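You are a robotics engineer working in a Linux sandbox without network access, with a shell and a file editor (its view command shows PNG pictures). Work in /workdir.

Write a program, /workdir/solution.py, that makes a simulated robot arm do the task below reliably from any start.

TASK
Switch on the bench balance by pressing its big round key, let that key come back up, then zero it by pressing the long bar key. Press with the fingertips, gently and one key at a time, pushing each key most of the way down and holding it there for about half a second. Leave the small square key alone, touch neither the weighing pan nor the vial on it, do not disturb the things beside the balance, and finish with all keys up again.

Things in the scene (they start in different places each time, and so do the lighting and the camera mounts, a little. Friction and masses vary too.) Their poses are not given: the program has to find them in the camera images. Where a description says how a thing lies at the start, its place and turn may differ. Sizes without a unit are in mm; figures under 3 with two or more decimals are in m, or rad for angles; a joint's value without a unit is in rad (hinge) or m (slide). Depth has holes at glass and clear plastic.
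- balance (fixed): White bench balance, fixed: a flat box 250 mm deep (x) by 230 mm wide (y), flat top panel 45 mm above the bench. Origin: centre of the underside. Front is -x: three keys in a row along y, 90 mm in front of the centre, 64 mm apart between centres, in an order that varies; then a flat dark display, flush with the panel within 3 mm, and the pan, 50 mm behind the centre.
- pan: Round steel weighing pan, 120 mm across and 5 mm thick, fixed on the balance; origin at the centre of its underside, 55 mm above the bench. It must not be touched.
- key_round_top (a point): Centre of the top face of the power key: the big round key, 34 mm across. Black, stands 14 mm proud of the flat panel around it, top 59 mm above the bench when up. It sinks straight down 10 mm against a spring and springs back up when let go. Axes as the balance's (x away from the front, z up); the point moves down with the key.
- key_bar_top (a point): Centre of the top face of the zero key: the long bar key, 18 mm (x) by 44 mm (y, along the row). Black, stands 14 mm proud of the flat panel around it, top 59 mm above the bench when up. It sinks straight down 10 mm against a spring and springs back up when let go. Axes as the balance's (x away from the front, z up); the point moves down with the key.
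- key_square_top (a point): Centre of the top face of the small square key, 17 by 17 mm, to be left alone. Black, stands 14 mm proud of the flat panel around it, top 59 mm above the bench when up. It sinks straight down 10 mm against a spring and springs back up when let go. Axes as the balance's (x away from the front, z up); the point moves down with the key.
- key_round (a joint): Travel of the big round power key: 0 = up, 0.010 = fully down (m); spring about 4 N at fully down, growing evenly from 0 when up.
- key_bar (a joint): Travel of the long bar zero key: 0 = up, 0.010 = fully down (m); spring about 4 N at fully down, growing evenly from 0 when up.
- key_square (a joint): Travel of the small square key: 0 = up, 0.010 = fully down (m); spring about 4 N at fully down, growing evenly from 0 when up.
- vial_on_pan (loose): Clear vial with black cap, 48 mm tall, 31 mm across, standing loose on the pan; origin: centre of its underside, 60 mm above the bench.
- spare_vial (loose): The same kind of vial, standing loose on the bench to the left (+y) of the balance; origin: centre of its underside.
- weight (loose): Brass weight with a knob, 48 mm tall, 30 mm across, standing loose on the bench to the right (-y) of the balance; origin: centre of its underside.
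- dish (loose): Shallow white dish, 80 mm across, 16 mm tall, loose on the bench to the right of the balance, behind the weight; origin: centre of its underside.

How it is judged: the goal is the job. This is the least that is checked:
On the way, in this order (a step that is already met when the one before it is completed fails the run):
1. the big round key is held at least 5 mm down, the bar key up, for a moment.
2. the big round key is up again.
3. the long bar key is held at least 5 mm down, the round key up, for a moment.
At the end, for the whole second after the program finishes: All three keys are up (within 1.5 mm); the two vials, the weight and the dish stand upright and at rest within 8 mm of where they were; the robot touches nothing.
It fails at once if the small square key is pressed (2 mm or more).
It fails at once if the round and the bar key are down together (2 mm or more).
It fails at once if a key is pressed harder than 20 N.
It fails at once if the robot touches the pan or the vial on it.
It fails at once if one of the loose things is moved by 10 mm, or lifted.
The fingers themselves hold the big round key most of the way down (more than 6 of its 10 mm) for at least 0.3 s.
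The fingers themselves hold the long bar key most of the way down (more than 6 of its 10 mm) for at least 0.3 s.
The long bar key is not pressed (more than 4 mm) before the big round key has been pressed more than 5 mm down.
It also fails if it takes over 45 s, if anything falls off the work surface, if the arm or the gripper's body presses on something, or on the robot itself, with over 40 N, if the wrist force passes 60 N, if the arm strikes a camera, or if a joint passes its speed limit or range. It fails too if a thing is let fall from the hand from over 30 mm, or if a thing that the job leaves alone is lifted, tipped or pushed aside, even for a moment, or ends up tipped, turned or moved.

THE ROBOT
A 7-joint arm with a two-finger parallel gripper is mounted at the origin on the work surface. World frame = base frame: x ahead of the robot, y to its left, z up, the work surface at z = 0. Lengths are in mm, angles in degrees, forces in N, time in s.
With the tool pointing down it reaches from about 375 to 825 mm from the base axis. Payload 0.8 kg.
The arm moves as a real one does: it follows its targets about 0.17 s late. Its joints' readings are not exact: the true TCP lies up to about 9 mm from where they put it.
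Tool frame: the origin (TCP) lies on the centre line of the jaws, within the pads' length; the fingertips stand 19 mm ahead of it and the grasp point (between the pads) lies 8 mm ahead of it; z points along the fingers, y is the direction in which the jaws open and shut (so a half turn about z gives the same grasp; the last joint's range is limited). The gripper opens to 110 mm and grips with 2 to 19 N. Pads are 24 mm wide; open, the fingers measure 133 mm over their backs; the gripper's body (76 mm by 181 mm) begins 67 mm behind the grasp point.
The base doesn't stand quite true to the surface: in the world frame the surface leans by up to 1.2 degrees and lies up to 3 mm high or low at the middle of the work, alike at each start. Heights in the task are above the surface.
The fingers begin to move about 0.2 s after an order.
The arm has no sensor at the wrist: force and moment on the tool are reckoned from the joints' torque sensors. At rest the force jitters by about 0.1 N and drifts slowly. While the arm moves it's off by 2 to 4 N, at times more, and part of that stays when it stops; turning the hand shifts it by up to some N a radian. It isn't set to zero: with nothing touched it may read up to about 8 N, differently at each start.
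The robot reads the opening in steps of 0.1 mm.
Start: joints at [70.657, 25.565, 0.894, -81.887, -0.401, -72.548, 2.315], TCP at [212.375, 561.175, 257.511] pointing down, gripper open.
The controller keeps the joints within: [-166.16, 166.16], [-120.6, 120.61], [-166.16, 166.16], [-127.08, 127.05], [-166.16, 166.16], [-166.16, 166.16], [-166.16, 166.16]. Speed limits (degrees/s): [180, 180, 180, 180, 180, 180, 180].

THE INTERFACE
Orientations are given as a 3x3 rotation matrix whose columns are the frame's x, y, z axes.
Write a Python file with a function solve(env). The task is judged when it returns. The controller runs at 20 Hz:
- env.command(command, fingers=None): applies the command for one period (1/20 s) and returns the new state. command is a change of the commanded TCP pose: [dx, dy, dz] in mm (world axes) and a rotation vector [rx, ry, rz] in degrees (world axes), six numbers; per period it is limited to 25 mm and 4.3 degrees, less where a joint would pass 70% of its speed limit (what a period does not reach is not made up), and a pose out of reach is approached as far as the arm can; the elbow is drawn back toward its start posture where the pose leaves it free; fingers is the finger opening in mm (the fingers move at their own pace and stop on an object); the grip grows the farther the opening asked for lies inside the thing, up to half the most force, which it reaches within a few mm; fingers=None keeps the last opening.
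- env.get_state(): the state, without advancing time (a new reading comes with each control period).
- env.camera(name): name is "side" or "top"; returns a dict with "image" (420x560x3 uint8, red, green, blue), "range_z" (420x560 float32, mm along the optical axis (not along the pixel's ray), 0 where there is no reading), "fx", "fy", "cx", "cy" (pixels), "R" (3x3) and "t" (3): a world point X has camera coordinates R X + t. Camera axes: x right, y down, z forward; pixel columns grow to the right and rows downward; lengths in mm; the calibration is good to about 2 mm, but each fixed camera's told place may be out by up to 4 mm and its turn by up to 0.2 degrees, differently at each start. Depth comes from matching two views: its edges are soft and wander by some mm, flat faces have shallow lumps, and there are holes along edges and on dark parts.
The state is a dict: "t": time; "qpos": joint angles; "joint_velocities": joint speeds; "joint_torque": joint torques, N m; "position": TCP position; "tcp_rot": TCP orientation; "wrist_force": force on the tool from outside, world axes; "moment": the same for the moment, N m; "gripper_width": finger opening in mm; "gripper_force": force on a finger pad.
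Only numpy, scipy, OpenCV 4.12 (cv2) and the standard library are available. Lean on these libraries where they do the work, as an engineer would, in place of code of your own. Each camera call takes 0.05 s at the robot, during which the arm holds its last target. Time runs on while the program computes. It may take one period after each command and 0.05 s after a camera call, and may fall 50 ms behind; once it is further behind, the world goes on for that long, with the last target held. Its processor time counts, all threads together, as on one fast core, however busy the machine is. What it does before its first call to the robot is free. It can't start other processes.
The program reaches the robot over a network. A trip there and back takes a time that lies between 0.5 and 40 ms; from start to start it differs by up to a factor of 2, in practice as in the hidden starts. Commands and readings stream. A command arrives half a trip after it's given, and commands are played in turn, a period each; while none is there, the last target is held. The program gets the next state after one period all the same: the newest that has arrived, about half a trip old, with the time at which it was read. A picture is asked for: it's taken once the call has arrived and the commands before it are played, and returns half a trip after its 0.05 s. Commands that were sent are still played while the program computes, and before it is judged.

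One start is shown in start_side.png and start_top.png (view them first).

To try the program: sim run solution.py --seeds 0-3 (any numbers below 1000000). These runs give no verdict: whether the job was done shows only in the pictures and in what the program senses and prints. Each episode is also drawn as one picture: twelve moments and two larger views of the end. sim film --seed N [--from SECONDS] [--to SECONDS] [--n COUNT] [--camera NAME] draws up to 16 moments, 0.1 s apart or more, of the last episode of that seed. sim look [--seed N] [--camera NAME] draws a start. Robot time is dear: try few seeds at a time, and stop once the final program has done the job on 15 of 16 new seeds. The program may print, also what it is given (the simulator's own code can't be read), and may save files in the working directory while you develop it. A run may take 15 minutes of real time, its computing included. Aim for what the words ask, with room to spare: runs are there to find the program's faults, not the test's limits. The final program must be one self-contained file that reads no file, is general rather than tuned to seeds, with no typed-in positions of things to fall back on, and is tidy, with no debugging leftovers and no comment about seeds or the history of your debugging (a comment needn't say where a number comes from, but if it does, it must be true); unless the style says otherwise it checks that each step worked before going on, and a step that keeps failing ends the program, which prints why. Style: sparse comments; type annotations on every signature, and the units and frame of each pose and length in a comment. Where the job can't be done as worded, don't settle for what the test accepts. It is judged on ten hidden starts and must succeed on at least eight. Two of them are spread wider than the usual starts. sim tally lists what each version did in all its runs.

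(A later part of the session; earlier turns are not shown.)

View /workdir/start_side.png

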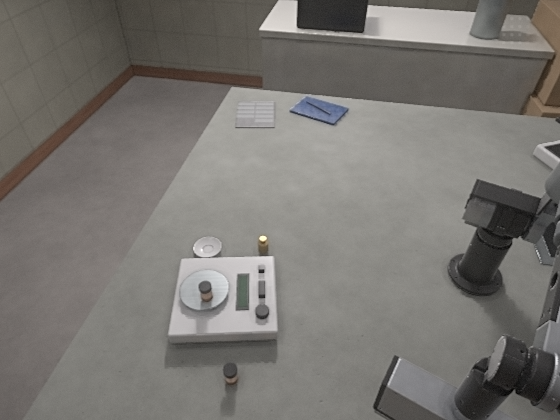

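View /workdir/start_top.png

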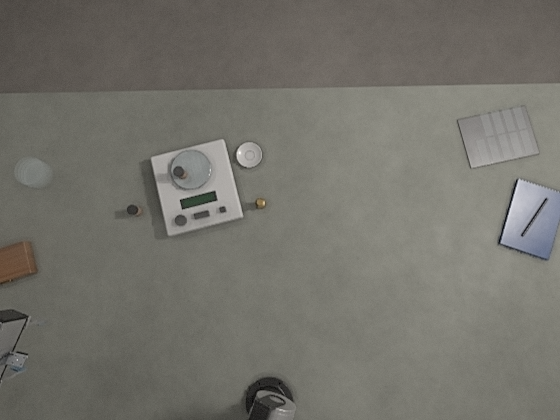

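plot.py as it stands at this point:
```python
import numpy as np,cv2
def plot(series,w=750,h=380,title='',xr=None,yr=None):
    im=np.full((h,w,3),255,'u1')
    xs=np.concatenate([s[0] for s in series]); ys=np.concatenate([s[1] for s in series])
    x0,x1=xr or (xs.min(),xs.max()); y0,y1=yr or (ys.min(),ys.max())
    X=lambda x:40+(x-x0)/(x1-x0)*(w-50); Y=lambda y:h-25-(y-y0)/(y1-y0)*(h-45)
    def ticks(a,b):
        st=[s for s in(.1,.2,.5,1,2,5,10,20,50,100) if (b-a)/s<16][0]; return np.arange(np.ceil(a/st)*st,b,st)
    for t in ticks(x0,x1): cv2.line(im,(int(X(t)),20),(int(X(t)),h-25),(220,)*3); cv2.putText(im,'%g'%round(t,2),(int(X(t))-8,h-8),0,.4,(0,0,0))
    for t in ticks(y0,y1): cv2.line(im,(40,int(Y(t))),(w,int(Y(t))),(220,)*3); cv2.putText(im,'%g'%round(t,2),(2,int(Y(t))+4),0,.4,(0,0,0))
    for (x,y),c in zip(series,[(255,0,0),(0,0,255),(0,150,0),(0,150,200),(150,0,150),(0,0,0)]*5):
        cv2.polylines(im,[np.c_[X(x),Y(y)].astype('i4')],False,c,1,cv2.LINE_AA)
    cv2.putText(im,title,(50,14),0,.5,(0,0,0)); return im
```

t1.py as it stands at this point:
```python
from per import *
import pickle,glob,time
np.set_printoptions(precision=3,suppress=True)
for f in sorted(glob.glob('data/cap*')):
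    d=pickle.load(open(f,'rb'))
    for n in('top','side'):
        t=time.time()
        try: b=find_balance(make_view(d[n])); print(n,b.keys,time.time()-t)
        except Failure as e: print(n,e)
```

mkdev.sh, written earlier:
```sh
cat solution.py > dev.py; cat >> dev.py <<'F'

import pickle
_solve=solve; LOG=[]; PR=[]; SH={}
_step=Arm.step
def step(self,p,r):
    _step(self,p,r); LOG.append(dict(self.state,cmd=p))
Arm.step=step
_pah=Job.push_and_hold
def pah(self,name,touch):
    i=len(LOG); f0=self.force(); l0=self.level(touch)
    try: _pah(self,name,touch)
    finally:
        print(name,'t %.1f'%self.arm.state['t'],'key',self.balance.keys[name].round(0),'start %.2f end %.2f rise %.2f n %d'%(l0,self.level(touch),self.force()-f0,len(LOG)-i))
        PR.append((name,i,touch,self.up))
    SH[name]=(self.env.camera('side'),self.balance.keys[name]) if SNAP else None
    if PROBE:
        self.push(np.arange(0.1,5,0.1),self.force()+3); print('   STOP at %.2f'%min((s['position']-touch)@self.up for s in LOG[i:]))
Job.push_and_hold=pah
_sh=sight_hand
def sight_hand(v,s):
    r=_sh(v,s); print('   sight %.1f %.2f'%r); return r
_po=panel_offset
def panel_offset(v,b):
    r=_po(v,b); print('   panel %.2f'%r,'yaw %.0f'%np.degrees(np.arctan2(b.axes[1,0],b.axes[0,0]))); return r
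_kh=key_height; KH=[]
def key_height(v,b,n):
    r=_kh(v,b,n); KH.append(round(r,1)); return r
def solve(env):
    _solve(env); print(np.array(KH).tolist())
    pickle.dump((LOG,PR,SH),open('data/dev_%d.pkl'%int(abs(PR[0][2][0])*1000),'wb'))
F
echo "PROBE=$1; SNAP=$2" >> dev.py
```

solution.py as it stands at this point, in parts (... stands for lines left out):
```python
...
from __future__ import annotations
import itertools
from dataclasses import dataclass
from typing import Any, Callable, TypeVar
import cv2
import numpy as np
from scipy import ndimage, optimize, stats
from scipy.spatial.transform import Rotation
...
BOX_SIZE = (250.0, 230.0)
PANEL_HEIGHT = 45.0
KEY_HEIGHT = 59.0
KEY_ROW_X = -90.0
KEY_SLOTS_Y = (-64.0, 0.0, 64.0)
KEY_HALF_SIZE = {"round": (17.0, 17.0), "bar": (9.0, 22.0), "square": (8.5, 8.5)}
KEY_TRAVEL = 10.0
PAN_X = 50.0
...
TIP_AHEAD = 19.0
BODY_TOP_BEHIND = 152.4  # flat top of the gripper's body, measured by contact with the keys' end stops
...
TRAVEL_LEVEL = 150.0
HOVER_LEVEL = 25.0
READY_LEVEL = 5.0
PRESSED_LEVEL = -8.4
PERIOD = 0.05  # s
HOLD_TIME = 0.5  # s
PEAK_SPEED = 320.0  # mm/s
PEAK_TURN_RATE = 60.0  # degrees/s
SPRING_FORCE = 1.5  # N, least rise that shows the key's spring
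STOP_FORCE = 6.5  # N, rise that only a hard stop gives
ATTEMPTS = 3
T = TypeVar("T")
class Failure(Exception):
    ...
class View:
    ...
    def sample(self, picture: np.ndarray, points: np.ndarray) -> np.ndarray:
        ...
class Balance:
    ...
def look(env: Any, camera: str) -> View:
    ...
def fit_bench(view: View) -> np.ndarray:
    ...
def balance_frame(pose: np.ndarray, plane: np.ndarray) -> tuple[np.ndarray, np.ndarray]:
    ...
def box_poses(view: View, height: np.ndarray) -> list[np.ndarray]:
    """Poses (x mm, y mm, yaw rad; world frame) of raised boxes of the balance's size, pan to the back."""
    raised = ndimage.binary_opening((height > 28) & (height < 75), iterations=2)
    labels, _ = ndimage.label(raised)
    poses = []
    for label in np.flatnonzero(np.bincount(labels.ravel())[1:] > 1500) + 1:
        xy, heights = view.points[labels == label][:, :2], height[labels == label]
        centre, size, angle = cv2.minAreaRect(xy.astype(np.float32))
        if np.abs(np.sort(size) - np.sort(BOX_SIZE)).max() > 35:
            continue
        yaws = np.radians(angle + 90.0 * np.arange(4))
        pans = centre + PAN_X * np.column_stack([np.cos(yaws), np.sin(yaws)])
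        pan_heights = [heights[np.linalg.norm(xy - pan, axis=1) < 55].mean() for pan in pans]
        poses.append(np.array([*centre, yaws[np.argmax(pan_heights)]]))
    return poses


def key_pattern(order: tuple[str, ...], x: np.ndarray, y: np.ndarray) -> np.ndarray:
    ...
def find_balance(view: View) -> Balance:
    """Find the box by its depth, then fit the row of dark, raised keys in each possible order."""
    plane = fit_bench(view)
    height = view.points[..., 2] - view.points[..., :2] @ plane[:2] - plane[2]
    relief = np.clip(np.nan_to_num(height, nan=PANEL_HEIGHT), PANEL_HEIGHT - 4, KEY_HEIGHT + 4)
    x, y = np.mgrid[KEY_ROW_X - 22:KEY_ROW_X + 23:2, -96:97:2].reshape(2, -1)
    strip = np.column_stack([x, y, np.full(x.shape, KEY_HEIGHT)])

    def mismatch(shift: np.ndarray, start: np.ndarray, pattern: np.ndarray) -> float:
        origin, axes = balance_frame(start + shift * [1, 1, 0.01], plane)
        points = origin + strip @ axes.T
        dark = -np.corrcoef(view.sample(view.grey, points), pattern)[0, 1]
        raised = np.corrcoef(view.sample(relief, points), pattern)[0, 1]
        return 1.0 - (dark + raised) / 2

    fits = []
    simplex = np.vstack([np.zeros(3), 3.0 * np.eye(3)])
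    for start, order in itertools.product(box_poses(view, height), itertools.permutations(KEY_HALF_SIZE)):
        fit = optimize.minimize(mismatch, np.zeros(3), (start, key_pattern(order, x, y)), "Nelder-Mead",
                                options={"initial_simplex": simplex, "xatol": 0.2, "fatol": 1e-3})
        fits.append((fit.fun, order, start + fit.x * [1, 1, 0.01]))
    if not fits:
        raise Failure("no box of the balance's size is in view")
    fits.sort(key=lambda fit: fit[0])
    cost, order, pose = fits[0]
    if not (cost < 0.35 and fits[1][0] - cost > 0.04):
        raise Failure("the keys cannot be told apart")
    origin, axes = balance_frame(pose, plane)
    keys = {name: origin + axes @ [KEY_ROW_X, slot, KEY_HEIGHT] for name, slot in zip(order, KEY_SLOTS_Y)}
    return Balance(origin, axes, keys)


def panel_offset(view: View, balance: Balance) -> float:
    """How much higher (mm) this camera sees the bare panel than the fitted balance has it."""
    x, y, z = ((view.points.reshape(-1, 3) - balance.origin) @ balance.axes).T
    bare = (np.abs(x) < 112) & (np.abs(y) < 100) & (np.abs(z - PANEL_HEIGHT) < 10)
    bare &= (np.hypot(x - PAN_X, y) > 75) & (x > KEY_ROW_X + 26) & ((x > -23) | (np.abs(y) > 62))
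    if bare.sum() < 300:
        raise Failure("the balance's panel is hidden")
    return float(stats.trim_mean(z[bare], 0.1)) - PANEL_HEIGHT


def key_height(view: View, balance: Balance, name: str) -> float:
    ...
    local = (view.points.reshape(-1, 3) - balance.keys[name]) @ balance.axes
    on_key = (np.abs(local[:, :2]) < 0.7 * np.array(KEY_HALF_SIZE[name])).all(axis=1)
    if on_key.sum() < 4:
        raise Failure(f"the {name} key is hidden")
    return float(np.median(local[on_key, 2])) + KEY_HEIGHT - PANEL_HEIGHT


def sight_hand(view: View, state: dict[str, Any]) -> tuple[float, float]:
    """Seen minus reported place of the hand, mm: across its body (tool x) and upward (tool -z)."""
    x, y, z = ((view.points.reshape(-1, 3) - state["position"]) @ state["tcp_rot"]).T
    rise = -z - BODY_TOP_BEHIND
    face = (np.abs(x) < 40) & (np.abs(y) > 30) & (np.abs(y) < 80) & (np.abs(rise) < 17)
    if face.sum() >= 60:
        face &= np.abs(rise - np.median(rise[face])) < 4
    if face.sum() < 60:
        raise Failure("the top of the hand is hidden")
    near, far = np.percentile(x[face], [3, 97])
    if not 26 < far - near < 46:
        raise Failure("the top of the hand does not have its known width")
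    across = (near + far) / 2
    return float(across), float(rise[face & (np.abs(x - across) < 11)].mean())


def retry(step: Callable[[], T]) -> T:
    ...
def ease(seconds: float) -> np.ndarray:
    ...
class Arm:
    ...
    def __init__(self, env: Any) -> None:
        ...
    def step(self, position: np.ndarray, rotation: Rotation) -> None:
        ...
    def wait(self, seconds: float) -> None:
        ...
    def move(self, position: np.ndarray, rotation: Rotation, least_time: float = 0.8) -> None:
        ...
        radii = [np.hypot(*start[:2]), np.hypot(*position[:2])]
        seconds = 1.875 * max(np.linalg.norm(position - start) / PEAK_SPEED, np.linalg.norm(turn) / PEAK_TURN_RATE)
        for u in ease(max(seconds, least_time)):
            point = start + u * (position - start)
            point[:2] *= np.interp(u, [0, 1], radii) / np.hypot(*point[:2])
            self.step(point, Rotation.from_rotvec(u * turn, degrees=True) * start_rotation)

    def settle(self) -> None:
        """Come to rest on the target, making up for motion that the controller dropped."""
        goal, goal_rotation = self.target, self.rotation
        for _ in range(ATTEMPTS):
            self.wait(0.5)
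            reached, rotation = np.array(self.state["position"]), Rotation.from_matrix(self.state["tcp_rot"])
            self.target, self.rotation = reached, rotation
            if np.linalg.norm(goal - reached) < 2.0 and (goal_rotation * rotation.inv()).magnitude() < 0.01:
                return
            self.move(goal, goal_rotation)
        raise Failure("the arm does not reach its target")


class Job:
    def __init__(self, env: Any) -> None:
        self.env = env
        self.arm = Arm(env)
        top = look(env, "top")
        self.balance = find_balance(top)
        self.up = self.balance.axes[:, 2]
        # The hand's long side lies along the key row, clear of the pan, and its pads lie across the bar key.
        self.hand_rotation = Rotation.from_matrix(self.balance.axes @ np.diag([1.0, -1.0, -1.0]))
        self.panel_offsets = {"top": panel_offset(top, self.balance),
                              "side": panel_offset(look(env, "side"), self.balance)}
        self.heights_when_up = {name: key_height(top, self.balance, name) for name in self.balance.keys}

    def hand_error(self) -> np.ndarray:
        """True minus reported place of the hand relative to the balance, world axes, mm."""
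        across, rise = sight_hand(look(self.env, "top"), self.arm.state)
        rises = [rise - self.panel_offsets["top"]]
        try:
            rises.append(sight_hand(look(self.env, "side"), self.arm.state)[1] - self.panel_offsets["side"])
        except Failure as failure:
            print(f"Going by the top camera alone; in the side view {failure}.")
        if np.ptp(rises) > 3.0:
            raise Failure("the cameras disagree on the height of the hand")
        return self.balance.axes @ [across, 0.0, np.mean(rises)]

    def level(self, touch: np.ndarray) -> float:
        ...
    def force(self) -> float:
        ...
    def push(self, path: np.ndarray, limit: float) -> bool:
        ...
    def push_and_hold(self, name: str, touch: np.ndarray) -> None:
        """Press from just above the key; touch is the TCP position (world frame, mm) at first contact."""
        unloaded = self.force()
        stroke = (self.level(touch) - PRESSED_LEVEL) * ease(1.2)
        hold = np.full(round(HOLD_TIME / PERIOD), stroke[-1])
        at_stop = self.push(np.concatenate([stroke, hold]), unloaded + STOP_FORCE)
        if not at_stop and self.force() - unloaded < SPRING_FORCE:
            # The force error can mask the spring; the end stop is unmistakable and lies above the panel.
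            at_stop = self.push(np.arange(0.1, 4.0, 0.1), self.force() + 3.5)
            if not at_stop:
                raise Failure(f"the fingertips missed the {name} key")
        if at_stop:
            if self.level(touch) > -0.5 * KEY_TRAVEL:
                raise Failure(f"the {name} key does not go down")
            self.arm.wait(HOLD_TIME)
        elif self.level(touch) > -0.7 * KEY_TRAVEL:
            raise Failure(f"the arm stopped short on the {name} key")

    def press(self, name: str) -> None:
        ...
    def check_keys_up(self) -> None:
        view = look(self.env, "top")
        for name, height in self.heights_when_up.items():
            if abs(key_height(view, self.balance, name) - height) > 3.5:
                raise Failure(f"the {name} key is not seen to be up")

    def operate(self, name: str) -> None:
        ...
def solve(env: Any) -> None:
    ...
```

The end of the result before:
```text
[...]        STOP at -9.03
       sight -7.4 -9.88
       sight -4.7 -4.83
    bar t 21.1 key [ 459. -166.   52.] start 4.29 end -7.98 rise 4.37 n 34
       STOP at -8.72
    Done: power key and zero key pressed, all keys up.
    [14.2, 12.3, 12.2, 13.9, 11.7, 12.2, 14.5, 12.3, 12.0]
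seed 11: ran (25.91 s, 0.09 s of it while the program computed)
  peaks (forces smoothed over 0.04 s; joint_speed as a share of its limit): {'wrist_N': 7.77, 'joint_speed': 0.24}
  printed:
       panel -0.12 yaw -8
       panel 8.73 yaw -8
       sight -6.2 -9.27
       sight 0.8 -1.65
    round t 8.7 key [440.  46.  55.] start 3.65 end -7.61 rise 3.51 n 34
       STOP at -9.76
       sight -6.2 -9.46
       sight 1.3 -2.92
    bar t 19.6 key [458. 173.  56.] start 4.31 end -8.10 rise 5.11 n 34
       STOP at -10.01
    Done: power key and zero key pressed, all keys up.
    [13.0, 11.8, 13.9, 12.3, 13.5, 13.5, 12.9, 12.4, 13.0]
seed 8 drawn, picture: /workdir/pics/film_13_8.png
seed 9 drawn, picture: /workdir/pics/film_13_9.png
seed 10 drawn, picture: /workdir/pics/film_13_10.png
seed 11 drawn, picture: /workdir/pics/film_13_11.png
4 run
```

```bash
cd /workdir; cat > a5.py <<'E'
from plot import *
import pickle,glob,os,sys
rows=[];ims=[]
for f in sorted(glob.glob('data/dev*'),key=os.path.getmtime)[-4:]:
    L,PR,SH=pickle.load(open(f,'rb')); r=[];q=[]
    for name,i,touch,up in PR:
        l=L[i-30:i+75]; t=np.array([s['t'] for s in l])
        r.append(plot([(t,np.array([(s['position']-touch)@up for s in l])),(t,np.array([s['wrist_force']@up for s in l])-L[i-1]['wrist_force']@up),(t,np.array([(s['cmd']-touch)@up for s in l]))],title=name,yr=(-12,10)))
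        if SH[name]:
            c,k=SH[name]; p=c['R']@k+c['t']; u=int(p[0]/p[2]*c['fx']+c['cx']); v=int(p[1]/p[2]*c['fy']+c['cy'])
            q.append(cv2.resize(c['image'][v-35:v+25,u-30:u+30,::-1],None,fx=6,fy=6,interpolation=cv2.INTER_CUBIC))
    rows.append(np.hstack(r))
    if q: ims.append(np.vstack(q))
cv2.imwrite('v.png',np.vstack(rows))
if ims: cv2.imwrite('v2.png',np.hstack(ims))
E
python a5.py
```

View /workdir/v.png

View /workdir/v2.png

View /workdir/pics/film_13_11.png

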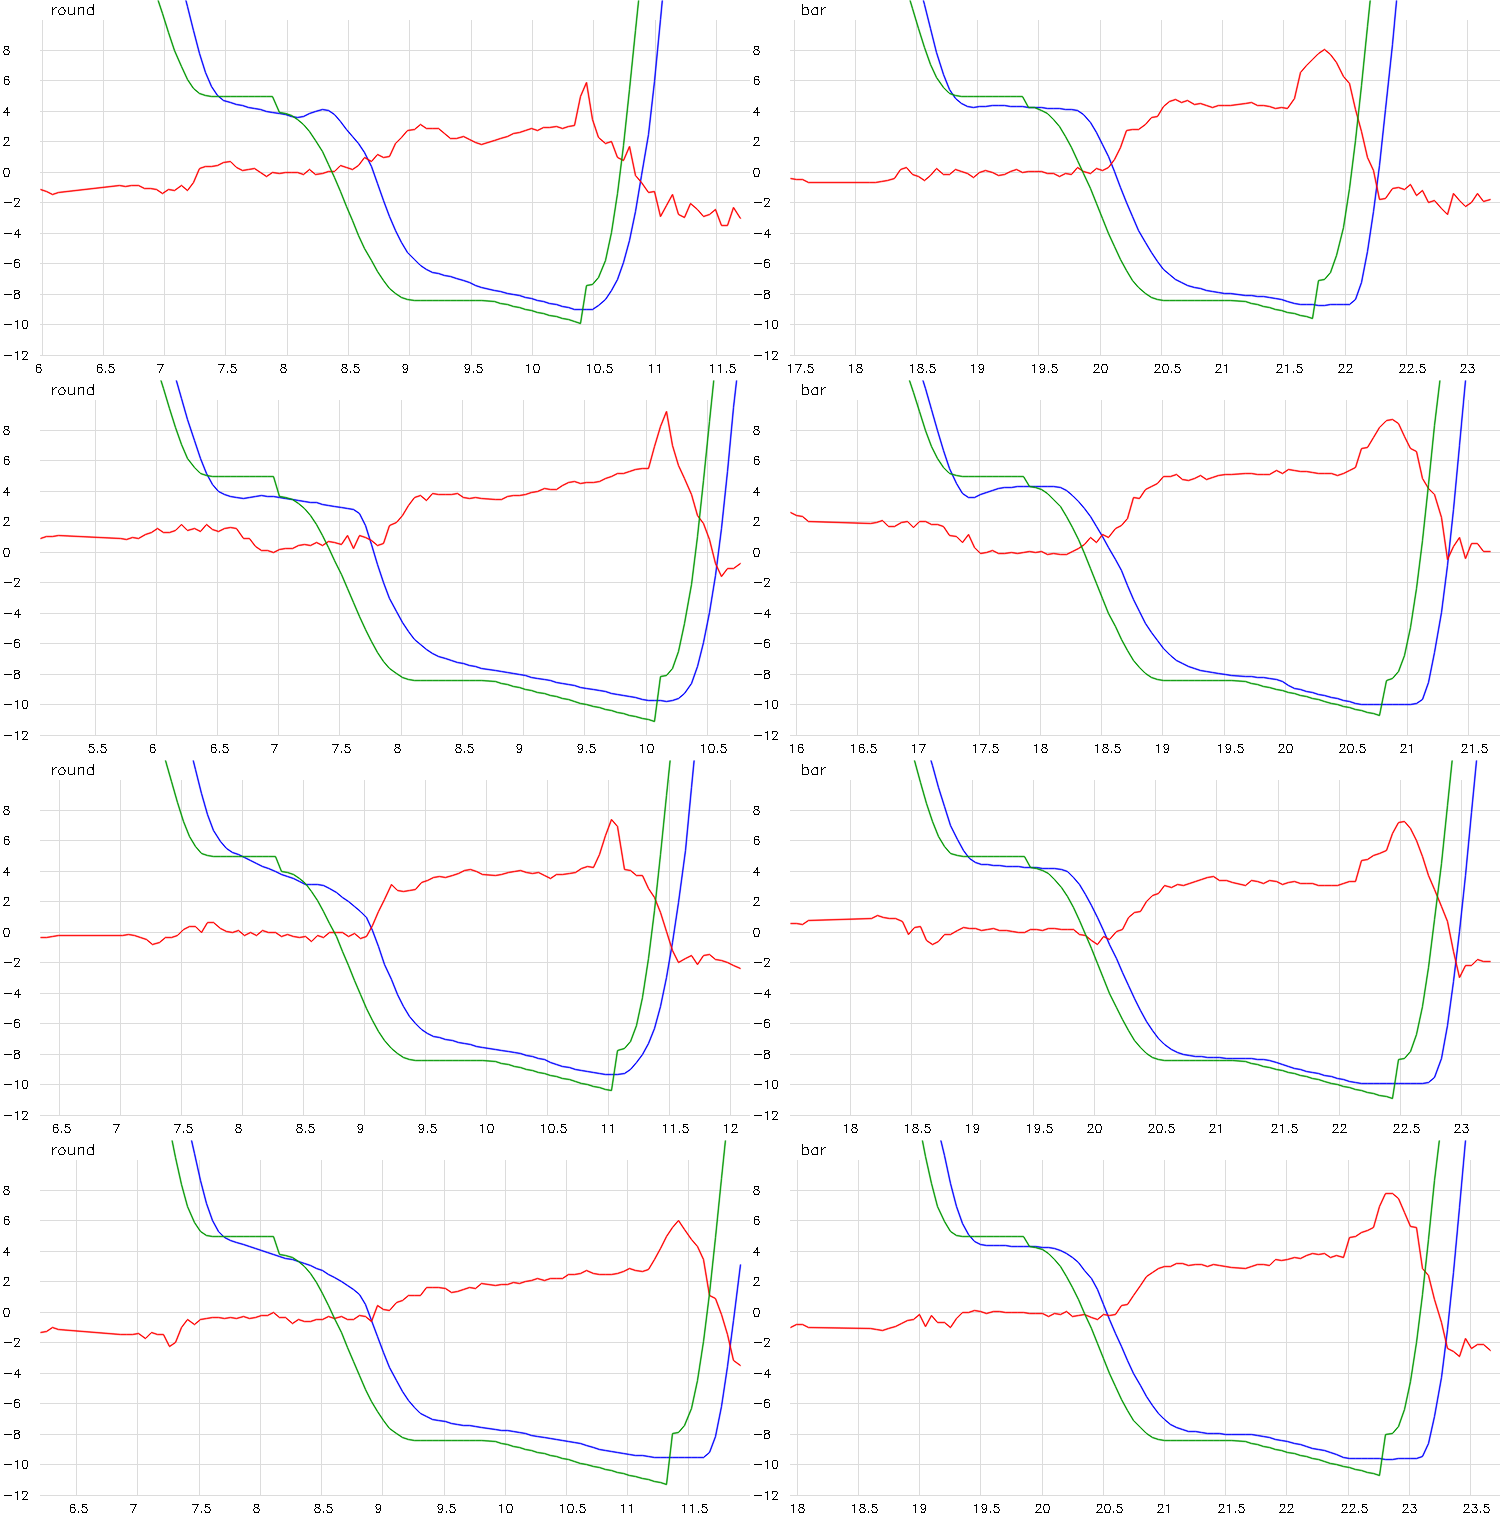

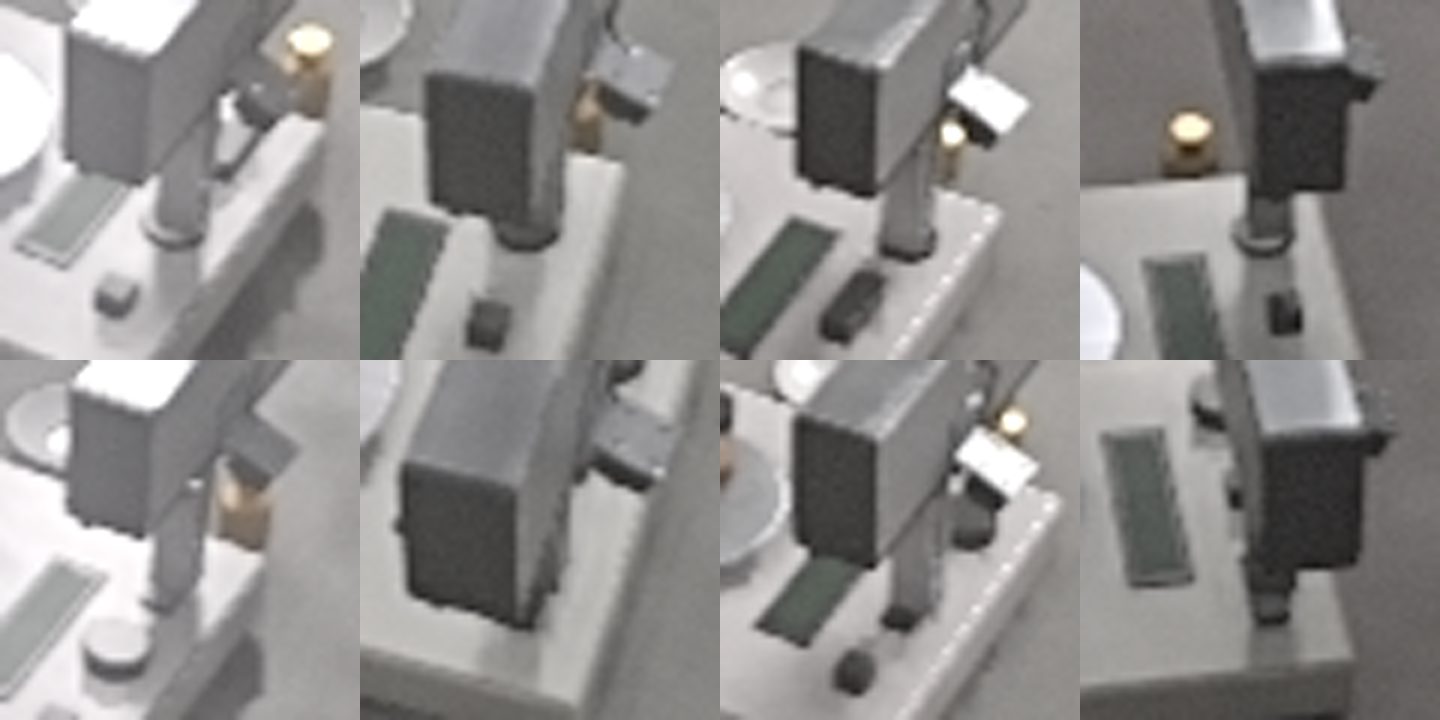

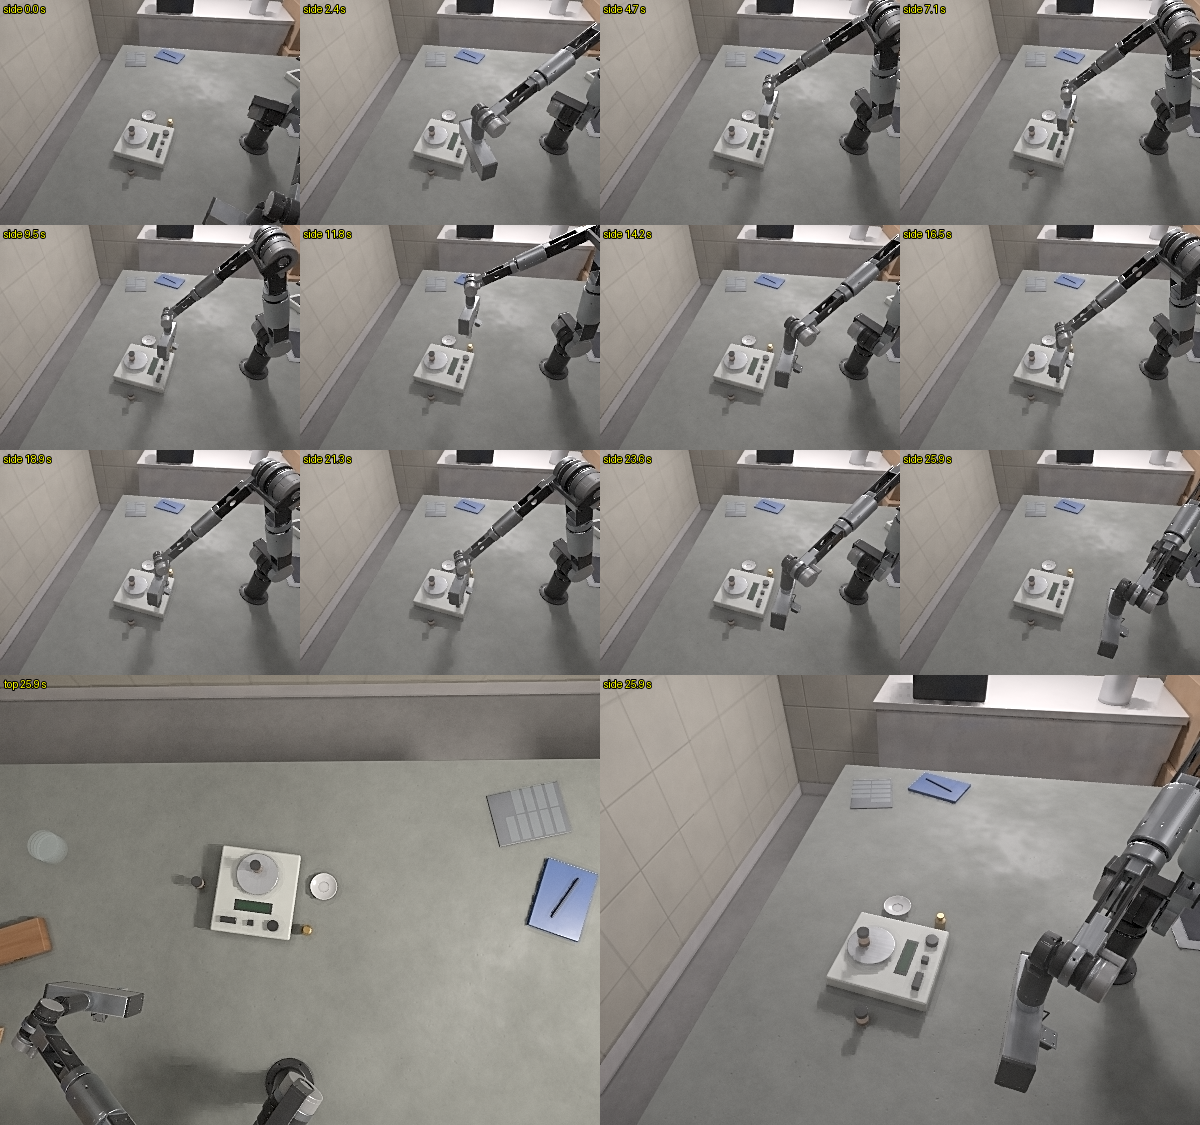

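```bash
cd /workdir; cat > a6.py <<'E'
from plot import *
import pickle,glob,os,sys
rows=[]
for f in sorted(glob.glob('data/dev*'),key=os.path.getmtime)[-4:]:
    L,PR,SH=pickle.load(open(f,'rb'))
    t=np.array([s['t'] for s in L]); q=np.array([s['qpos'] for s in L]); v=np.gradient(q,t+np.arange(len(t))*1e-6,axis=0); e=np.array([s['position']-s['cmd'] for s in L])
    rows.append(np.hstack([plot([(t,v[:,j]) for j in (2,0,4,1,3)],yr=(-4,4),xr=(3,23),title='qd 3,1,5,2,4',w=900),plot([(t,q[:,2])],title='q3',w=500)]))
cv2.imwrite('v.png',np.vstack(rows))
E
python a6.py
```

View /workdir/v.png

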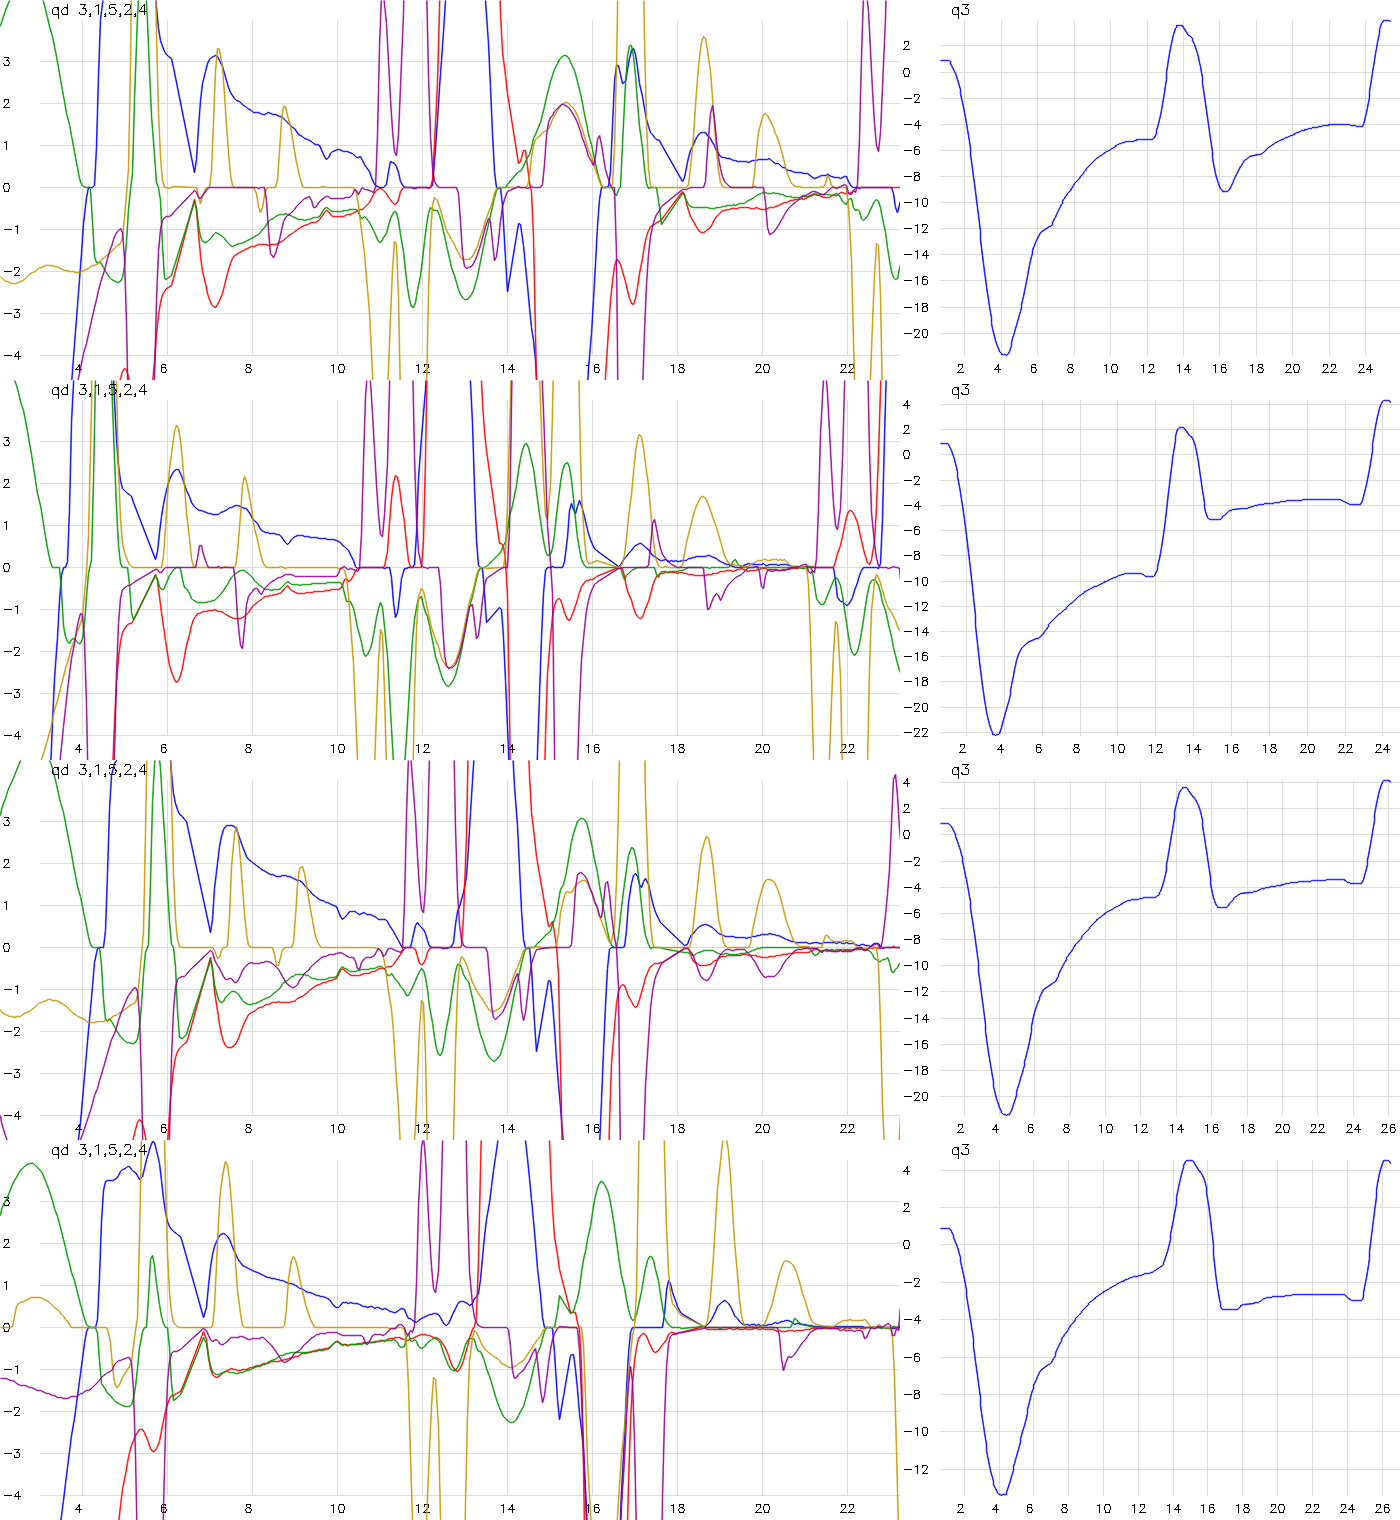

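```bash
cd /workdir; python - <<'E'
s=open('solution.py').read()
def rep(a,b):
    global s
    assert s.count(a)==1,a
    s=s.replace(a,b)
rep("(np.abs(z - PANEL_HEIGHT) < 10)","(np.abs(z - PANEL_HEIGHT) < 18)")
rep('''def sight_hand(view: View, state: dict[str, Any]) -> tuple[float, float]:
    """Seen minus reported place of the hand, mm: across its body (tool x) and upward (tool -z)."""''',
'''def sight_hand(view: View, state: dict[str, Any], offset: float) -> tuple[float, float]:
    """Seen minus reported place of the hand, mm: across it (tool x), and upward less the panel offset (mm)."""''')
rep("rise = -z - BODY_TOP_BEHIND\n","rise = -z - BODY_TOP_BEHIND - offset\n")
rep('''        across, rise = sight_hand(look(self.env, "top"), self.arm.state)
        rises = [rise - self.panel_offsets["top"]]
        try:
            rises.append(sight_hand(look(self.env, "side"), self.arm.state)[1] - self.panel_offsets["side"])
''','''        top, side = look(self.env, "top"), look(self.env, "side")
        state = self.env.get_state()
        across, rise = sight_hand(top, state, self.panel_offsets["top"])
        rises = [rise]
        try:
            rises.append(sight_hand(side, state, self.panel_offsets["side"])[1])
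''')
rep('''    def settle(self) -> None:
''','''    def rest(self) -> None:
        """Wait, for 5 s at most, while the elbow drifts back to its posture after a move."""
        for _ in range(10):
            before = np.array(self.state["qpos"])
            self.wait(0.5)
            if np.abs(self.state["qpos"] - before).max() < 0.35:
                return

    def settle(self) -> None:
''')
rep('''            self.wait(0.5)
            reached,''','''            self.rest()
            reached,''')
rep('''        if not at_stop and self.force() - unloaded < SPRING_FORCE:
''','''        pressed = self.force() - unloaded > SPRING_FORCE and self.level(touch) < -0.7 * KEY_TRAVEL
        if not (at_stop or pressed):
''')
rep('''        elif self.level(touch) > -0.7 * KEY_TRAVEL:
            raise Failure(f"the arm stopped short on the {name} key")
''','')
open('solution.py','w').write(s)
E
sed -i 's/def sight_hand(v,s):/def sight_hand(v,s,o):/; s/_sh(v,s)/_sh(v,s,o)/' mkdev.sh
sh mkdev.sh True False; sim run dev.py --seeds 12-15; python a5.py
```

View /workdir/v.png

```text
seed 12: ran (33.49 s, 0.1 s of it while the program computed)
  peaks (forces smoothed over 0.04 s; joint_speed as a share of its limit): {'wrist_N': 8.07, 'joint_speed': 0.23}
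  printed:
       panel 0.09 yaw -15
       panel 4.82 yaw -15
       sight -2.5 -7.28
       sight -2.3 -8.47
    round t 12.9 key [523. 128.  58.] start 5.01 end -8.31 rise 2.74 n 34
       STOP at -9.70
       sight -5.1 -7.09
       sight -3.9 -9.18
    bar t 26.8 key [491.   4.  57.] start 4.51 end -7.55 rise 3.27 n 34
       STOP at -10.11
    Done: power key and zero key pressed, all keys up.
    [13.7, 12.3, 13.9, 13.4, 13.2, 13.2, 13.2, 12.7, 13.4]
seed 13: ran (30.37 s, 0.13 s of it while the program computed)
  peaks (forces smoothed over 0.04 s; joint_speed as a share of its limit): {'wrist_N': 7.76, 'joint_speed': 0.2}
  printed:
       panel -0.20 yaw 1
       panel -8.88 yaw 1
       sight -2.4 0.68
       sight -5.0 3.30
    round t 13.3 key [551. -10.  65.] start 5.05 end -8.35 rise 5.10 n 34
       STOP at -8.64
       sight -1.1 1.53
       sight -4.6 2.61
    bar t 24.4 key [549. 118.  67.] start 5.00 end -8.38 rise 2.47 n 34
       STOP at -8.68
    Done: power key and zero key pressed, all keys up.
    [13.6, 9.6, 13.3, 12.7, 10.7, 13.0, 13.5, 11.4, 11.7]
seed 14: ran (33.01 s, 0.1 s of it while the program computed)
  peaks (forces smoothed over 0.04 s; joint_speed as a share of its limit): {'wrist_N': 7.87, 'joint_speed': 0.24}
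  printed:
       panel -0.38 yaw -7
       panel -6.26 yaw -7
       sight -2.3 -0.60
       sight 0.3 0.01
    round t 14.7 key [ 476. -303.   62.] start 5.05 end -8.35 rise 2.48 n 34
       STOP at -9.90
       sight -3.8 0.02
       sight 0.2 1.45
    bar t 26.9 key [ 485. -240.   63.] start 5.10 end -8.39 rise 3.87 n 34
       STOP at -9.07
    Done: power key and zero key pressed, all keys up.
    [11.1, 12.7, 13.0, 12.1, 13.3, 12.7, 11.7, 13.2, 13.1]
seed 15: ran (32.19 s, 0.12 s of it while the program computed)
  peaks (forces smoothed over 0.04 s; joint_speed as a share of its limit): {'wrist_N': 7.75, 'joint_speed': 0.2}
  printed:
       panel 0.24 yaw 25
       panel -1.15 yaw 25
       sight -3.7 -4.92
       sight -1.2 -5.35
    round t 12.7 key [560.   3.  60.] start 5.03 end -8.32 rise 4.84 n 34
       STOP at -10.07
       sight -3.7 -5.90
       sight -0.1 -3.90
    bar t 25.7 key [587. -55.  59.] start 5.11 end -8.25 rise 3.61 n 34
       STOP at -9.47
    Done: power key and zero key pressed, all keys up.
    [15.1, 14.5, 13.4, 14.3, 14.9, 12.7, 13.9, 14.8, 12.9]
seed 12 drawn, picture: /workdir/pics/film_17_12.png
seed 13 drawn, picture: /workdir/pics/film_17_13.png
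seed 14 drawn, picture: /workdir/pics/film_17_14.png
seed 15 drawn, picture: /workdir/pics/film_17_15.png
4 run
```

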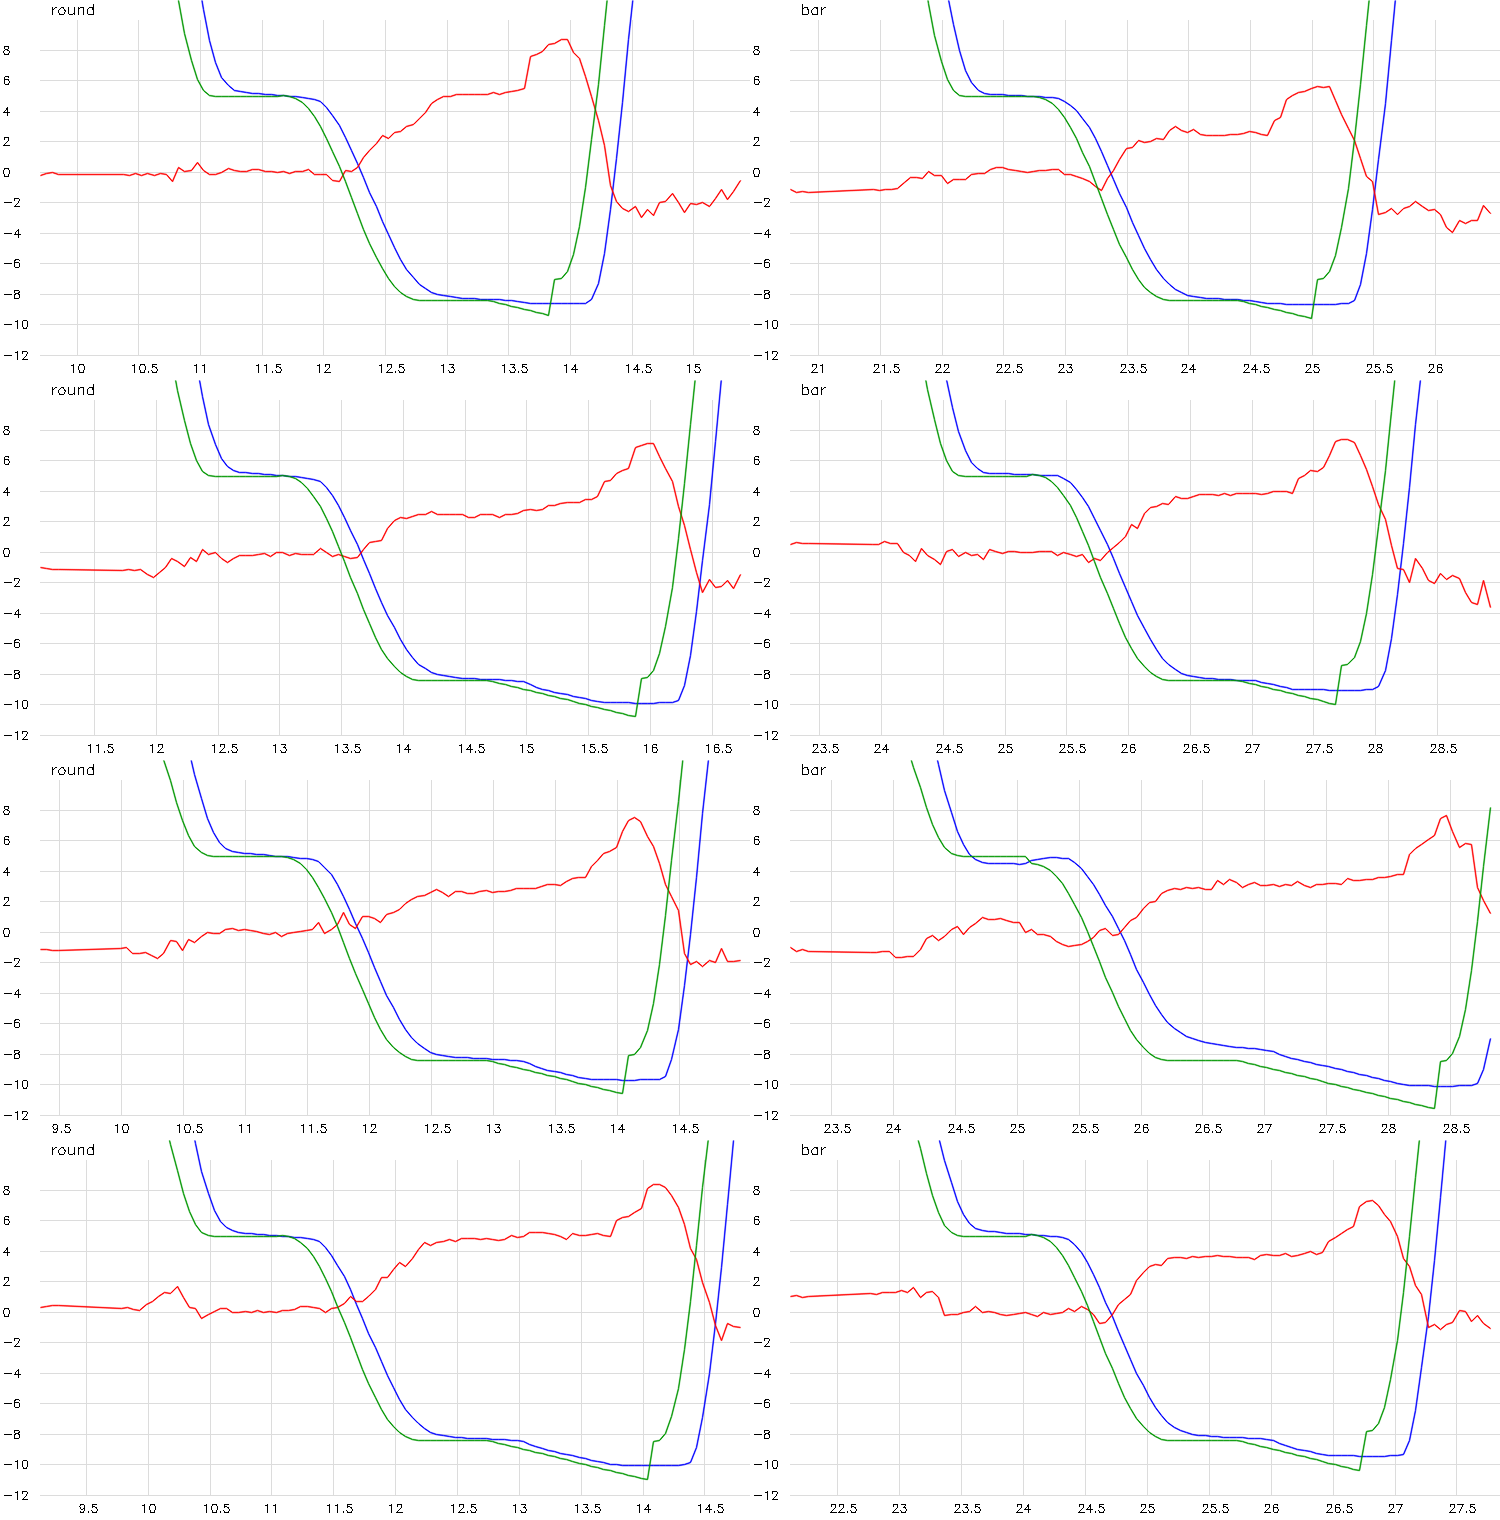

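```bash
cd /workdir; python - <<'E'
s=open('solution.py').read()
def rep(a,b):
    global s
    assert s.count(a)==1,a
    s=s.replace(a,b)
rep("152.4","152.8")
rep("cost < 0.35","cost < 0.5")
rep("height) > 3.5:","height) > 4.0:")
rep('''    raised = ndimage.binary_opening((height > 28) & (height < 75), iterations=2)
    labels, _ = ndimage.label(raised)
''','''    raised = ndimage.binary_fill_holes((height > 28) & (height < 75)).astype(np.uint8)
    raised = cv2.morphologyEx(raised, cv2.MORPH_OPEN, cv2.getStructuringElement(cv2.MORPH_ELLIPSE, (17, 17)))
    labels = ndimage.label(raised)[0] * np.isfinite(height)
''')
rep('''        top = look(env, "top")
        self.balance''','''        self.first_views = {camera: look(env, camera) for camera in ("top", "side")}
        top = self.first_views["top"]
        self.balance''')
rep('''        self.panel_offsets = {"top": panel_offset(top, self.balance),
                              "side": panel_offset(look(env, "side"), self.balance)}
''','')
i=s.index("    def hand_error"); j=s.index("    def level")
s=s[:i]+'''    def sight(self, camera: str) -> tuple[float, float]:
        """The hand's error as one camera sees it, mm: along the balance's x and z."""
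        offset = panel_offset(self.first_views[camera], self.balance)
        return sight_hand(look(self.env, camera), self.env.get_state(), offset)

    def hand_error(self) -> np.ndarray:
        """True minus reported place of the hand relative to the balance, world axes, mm."""
        across, top_rise = self.sight("top")
        try:
            side_rise = self.sight("side")[1]
        except Failure as failure:
            print(f"Going by the top camera alone; in the side view {failure}.")
            side_rise = top_rise
        if abs(top_rise - side_rise) > 5.0:
            raise Failure("the cameras disagree on the height of the hand")
        return self.balance.axes @ [across, 0.0, (2 * top_rise + side_rise) / 3]

'''+s[j:]
rep('''            self.arm.wait(HOLD_TIME)
''','''            self.arm.wait(HOLD_TIME)
        how = "after meeting its end stop" if at_stop else "in one stroke"
        print(f"Held the {name} key {-self.level(touch):.1f} mm down with {self.force() - unloaded:.1f} N, {how}.")
''')
open('solution.py','w').write(s)
E
cat > t1.py <<'E'
from solution import *
import solution,pickle,glob
np.set_printoptions(precision=2,suppress=True)
class E:
    def __init__(s,f): s.f=list(f)
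    def camera(s,n): return s.f.pop()
bp=solution.box_poses
def b2(v,h):
    r=bp(v,h); print('  box',r); return r
solution.box_poses=b2
for f in sorted(glob.glob('data/cap*')+glob.glob('data/ex*')):
    d=pickle.load(open(f,'rb')); b=find_balance(look(E(d['top']),'top')); print(b.origin,list(b.keys))
E
python t1.py && sim run solution.py --seeds 100-107
```

```text
  box [array([573.1 , -50.13,   6.21])]
[570.15 -50.08  -0.18] ['bar', 'round', 'square']
  box [array([513.69, -28.41,   6.26])]
[509.7  -27.84   2.44] ['bar', 'square', 'round']
  box [array([561.59, 131.4 ,   0.63])]
[558.52 131.1    1.34] ['bar', 'square', 'round']
  box [array([520.24,  65.38,   0.1 ])]
[518.64  65.55  -4.81] ['round', 'bar', 'square']
  box [array([570.05, -34.66,   5.95])]
[567.97 -32.63   0.61] ['square', 'bar', 'round']
  box [array([ 592.41, -163.22,    5.74])]
[ 590.12 -161.06    0.17] ['round', 'bar', 'square']
  box [array([621.33, 120.03,   0.4 ])]
[618.56 119.44   1.89] ['bar', 'square', 'round']
  box [array([ 592.41, -163.22,    5.74])]
[ 590.12 -161.06    0.17] ['round', 'bar', 'square']
  box [array([ 558.53, -102.86,    0.09])]
[ 554.3  -103.07   -1.4 ] ['bar', 'round', 'square']
seed 100: ran (28.65 s, 0.14 s of it while the program computed)
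  peaks (forces smoothed over 0.04 s; joint_speed as a share of its limit): {'wrist_N': 4.52, 'joint_speed': 0.21}
  printed:
    Held the round key 8.1 mm down with 3.0 N, in one stroke.
    Held the bar key 7.9 mm down with 5.1 N, in one stroke.
    Done: power key and zero key pressed, all keys up.
seed 101: ran (29.29 s, 0.12 s of it while the program computed)
  peaks (forces smoothed over 0.04 s; joint_speed as a share of its limit): {'wrist_N': 3.95, 'joint_speed': 0.2}
  printed:
    Held the round key 8.4 mm down with 3.7 N, in one stroke.
    Held the bar key 7.5 mm down with 2.2 N, in one stroke.
    Done: power key and zero key pressed, all keys up.
seed 102: ran (30.16 s, 0.12 s of it while the program computed)
  peaks (forces smoothed over 0.04 s; joint_speed as a share of its limit): {'wrist_N': 4.3, 'joint_speed': 0.2}
  printed:
    Held the round key 8.3 mm down with 2.9 N, in one stroke.
    Held the bar key 8.2 mm down with 4.1 N, in one stroke.
    Done: power key and zero key pressed, all keys up.
seed 103: ran (30.84 s, 0.14 s of it while the program computed)
  peaks (forces smoothed over 0.04 s; joint_speed as a share of its limit): {'wrist_N': 4.23, 'joint_speed': 0.2}
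  printed:
    Held the round key 7.6 mm down with 2.3 N, in one stroke.
    Held the bar key 8.3 mm down with 4.3 N, in one stroke.
    Done: power key and zero key pressed, all keys up.
seed 104: ran (29.92 s, 0.12 s of it while the program computed)
  peaks (forces smoothed over 0.04 s; joint_speed as a share of its limit): {'wrist_N': 4.66, 'joint_speed': 0.21}
  printed:
    Held the round key 7.7 mm down with 3.9 N, in one stroke.
    Held the bar key 8.2 mm down with 3.5 N, in one stroke.
    Done: power key and zero key pressed, all keys up.
seed 105: ran (29.86 s, 0.14 s of it while the program computed)
  peaks (forces smoothed over 0.04 s; joint_speed as a share of its limit): {'wrist_N': 4.07, 'joint_speed': 0.19}
  printed:
    Held the round key 8.3 mm down with 3.4 N, in one stroke.
    Held the bar key 8.2 mm down with 2.9 N, in one stroke.
    Done: power key and zero key pressed, all keys up.
seed 106: ran (31.05 s, 0.09 s of it while the program computed)
  peaks (forces smoothed over 0.04 s; joint_speed as a share of its limit): {'wrist_N': 4.19, 'joint_speed': 0.22}
  printed:
    Held the round key 8.3 mm down with 4.0 N, in one stroke.
    Held the bar key 8.3 mm down with 2.8 N, in one stroke.
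    Done: power key and zero key pressed, all keys up.
seed 107: ran (27.13 s, 0.17 s of it while the program computed)
  peaks (forces smoothed over 0.04 s; joint_speed as a share of its limit): {'wrist_N': 3.86, 'joint_speed': 0.26}
  printed:
    Held the round key 8.3 mm down with 3.9 N, in one stroke.
    Held the bar key 8.3 mm down with 2.8 N, in one stroke.
    Done: power key and zero key pressed, all keys up.
seed 100 drawn, picture: /workdir/pics/film_25_100.png
seed 101 drawn, picture: /workdir/pics/film_25_101.png
seed 102 drawn, picture: /workdir/pics/film_25_102.png
seed 103 drawn, picture: /workdir/pics/film_25_103.png
seed 104 drawn, picture: /workdir/pics/film_25_104.png
seed 105 drawn, picture: /workdir/pics/film_25_105.png
seed 106 drawn, picture: /workdir/pics/film_25_106.png
seed 107 drawn, picture: /workdir/pics/film_25_107.png
8 run
```

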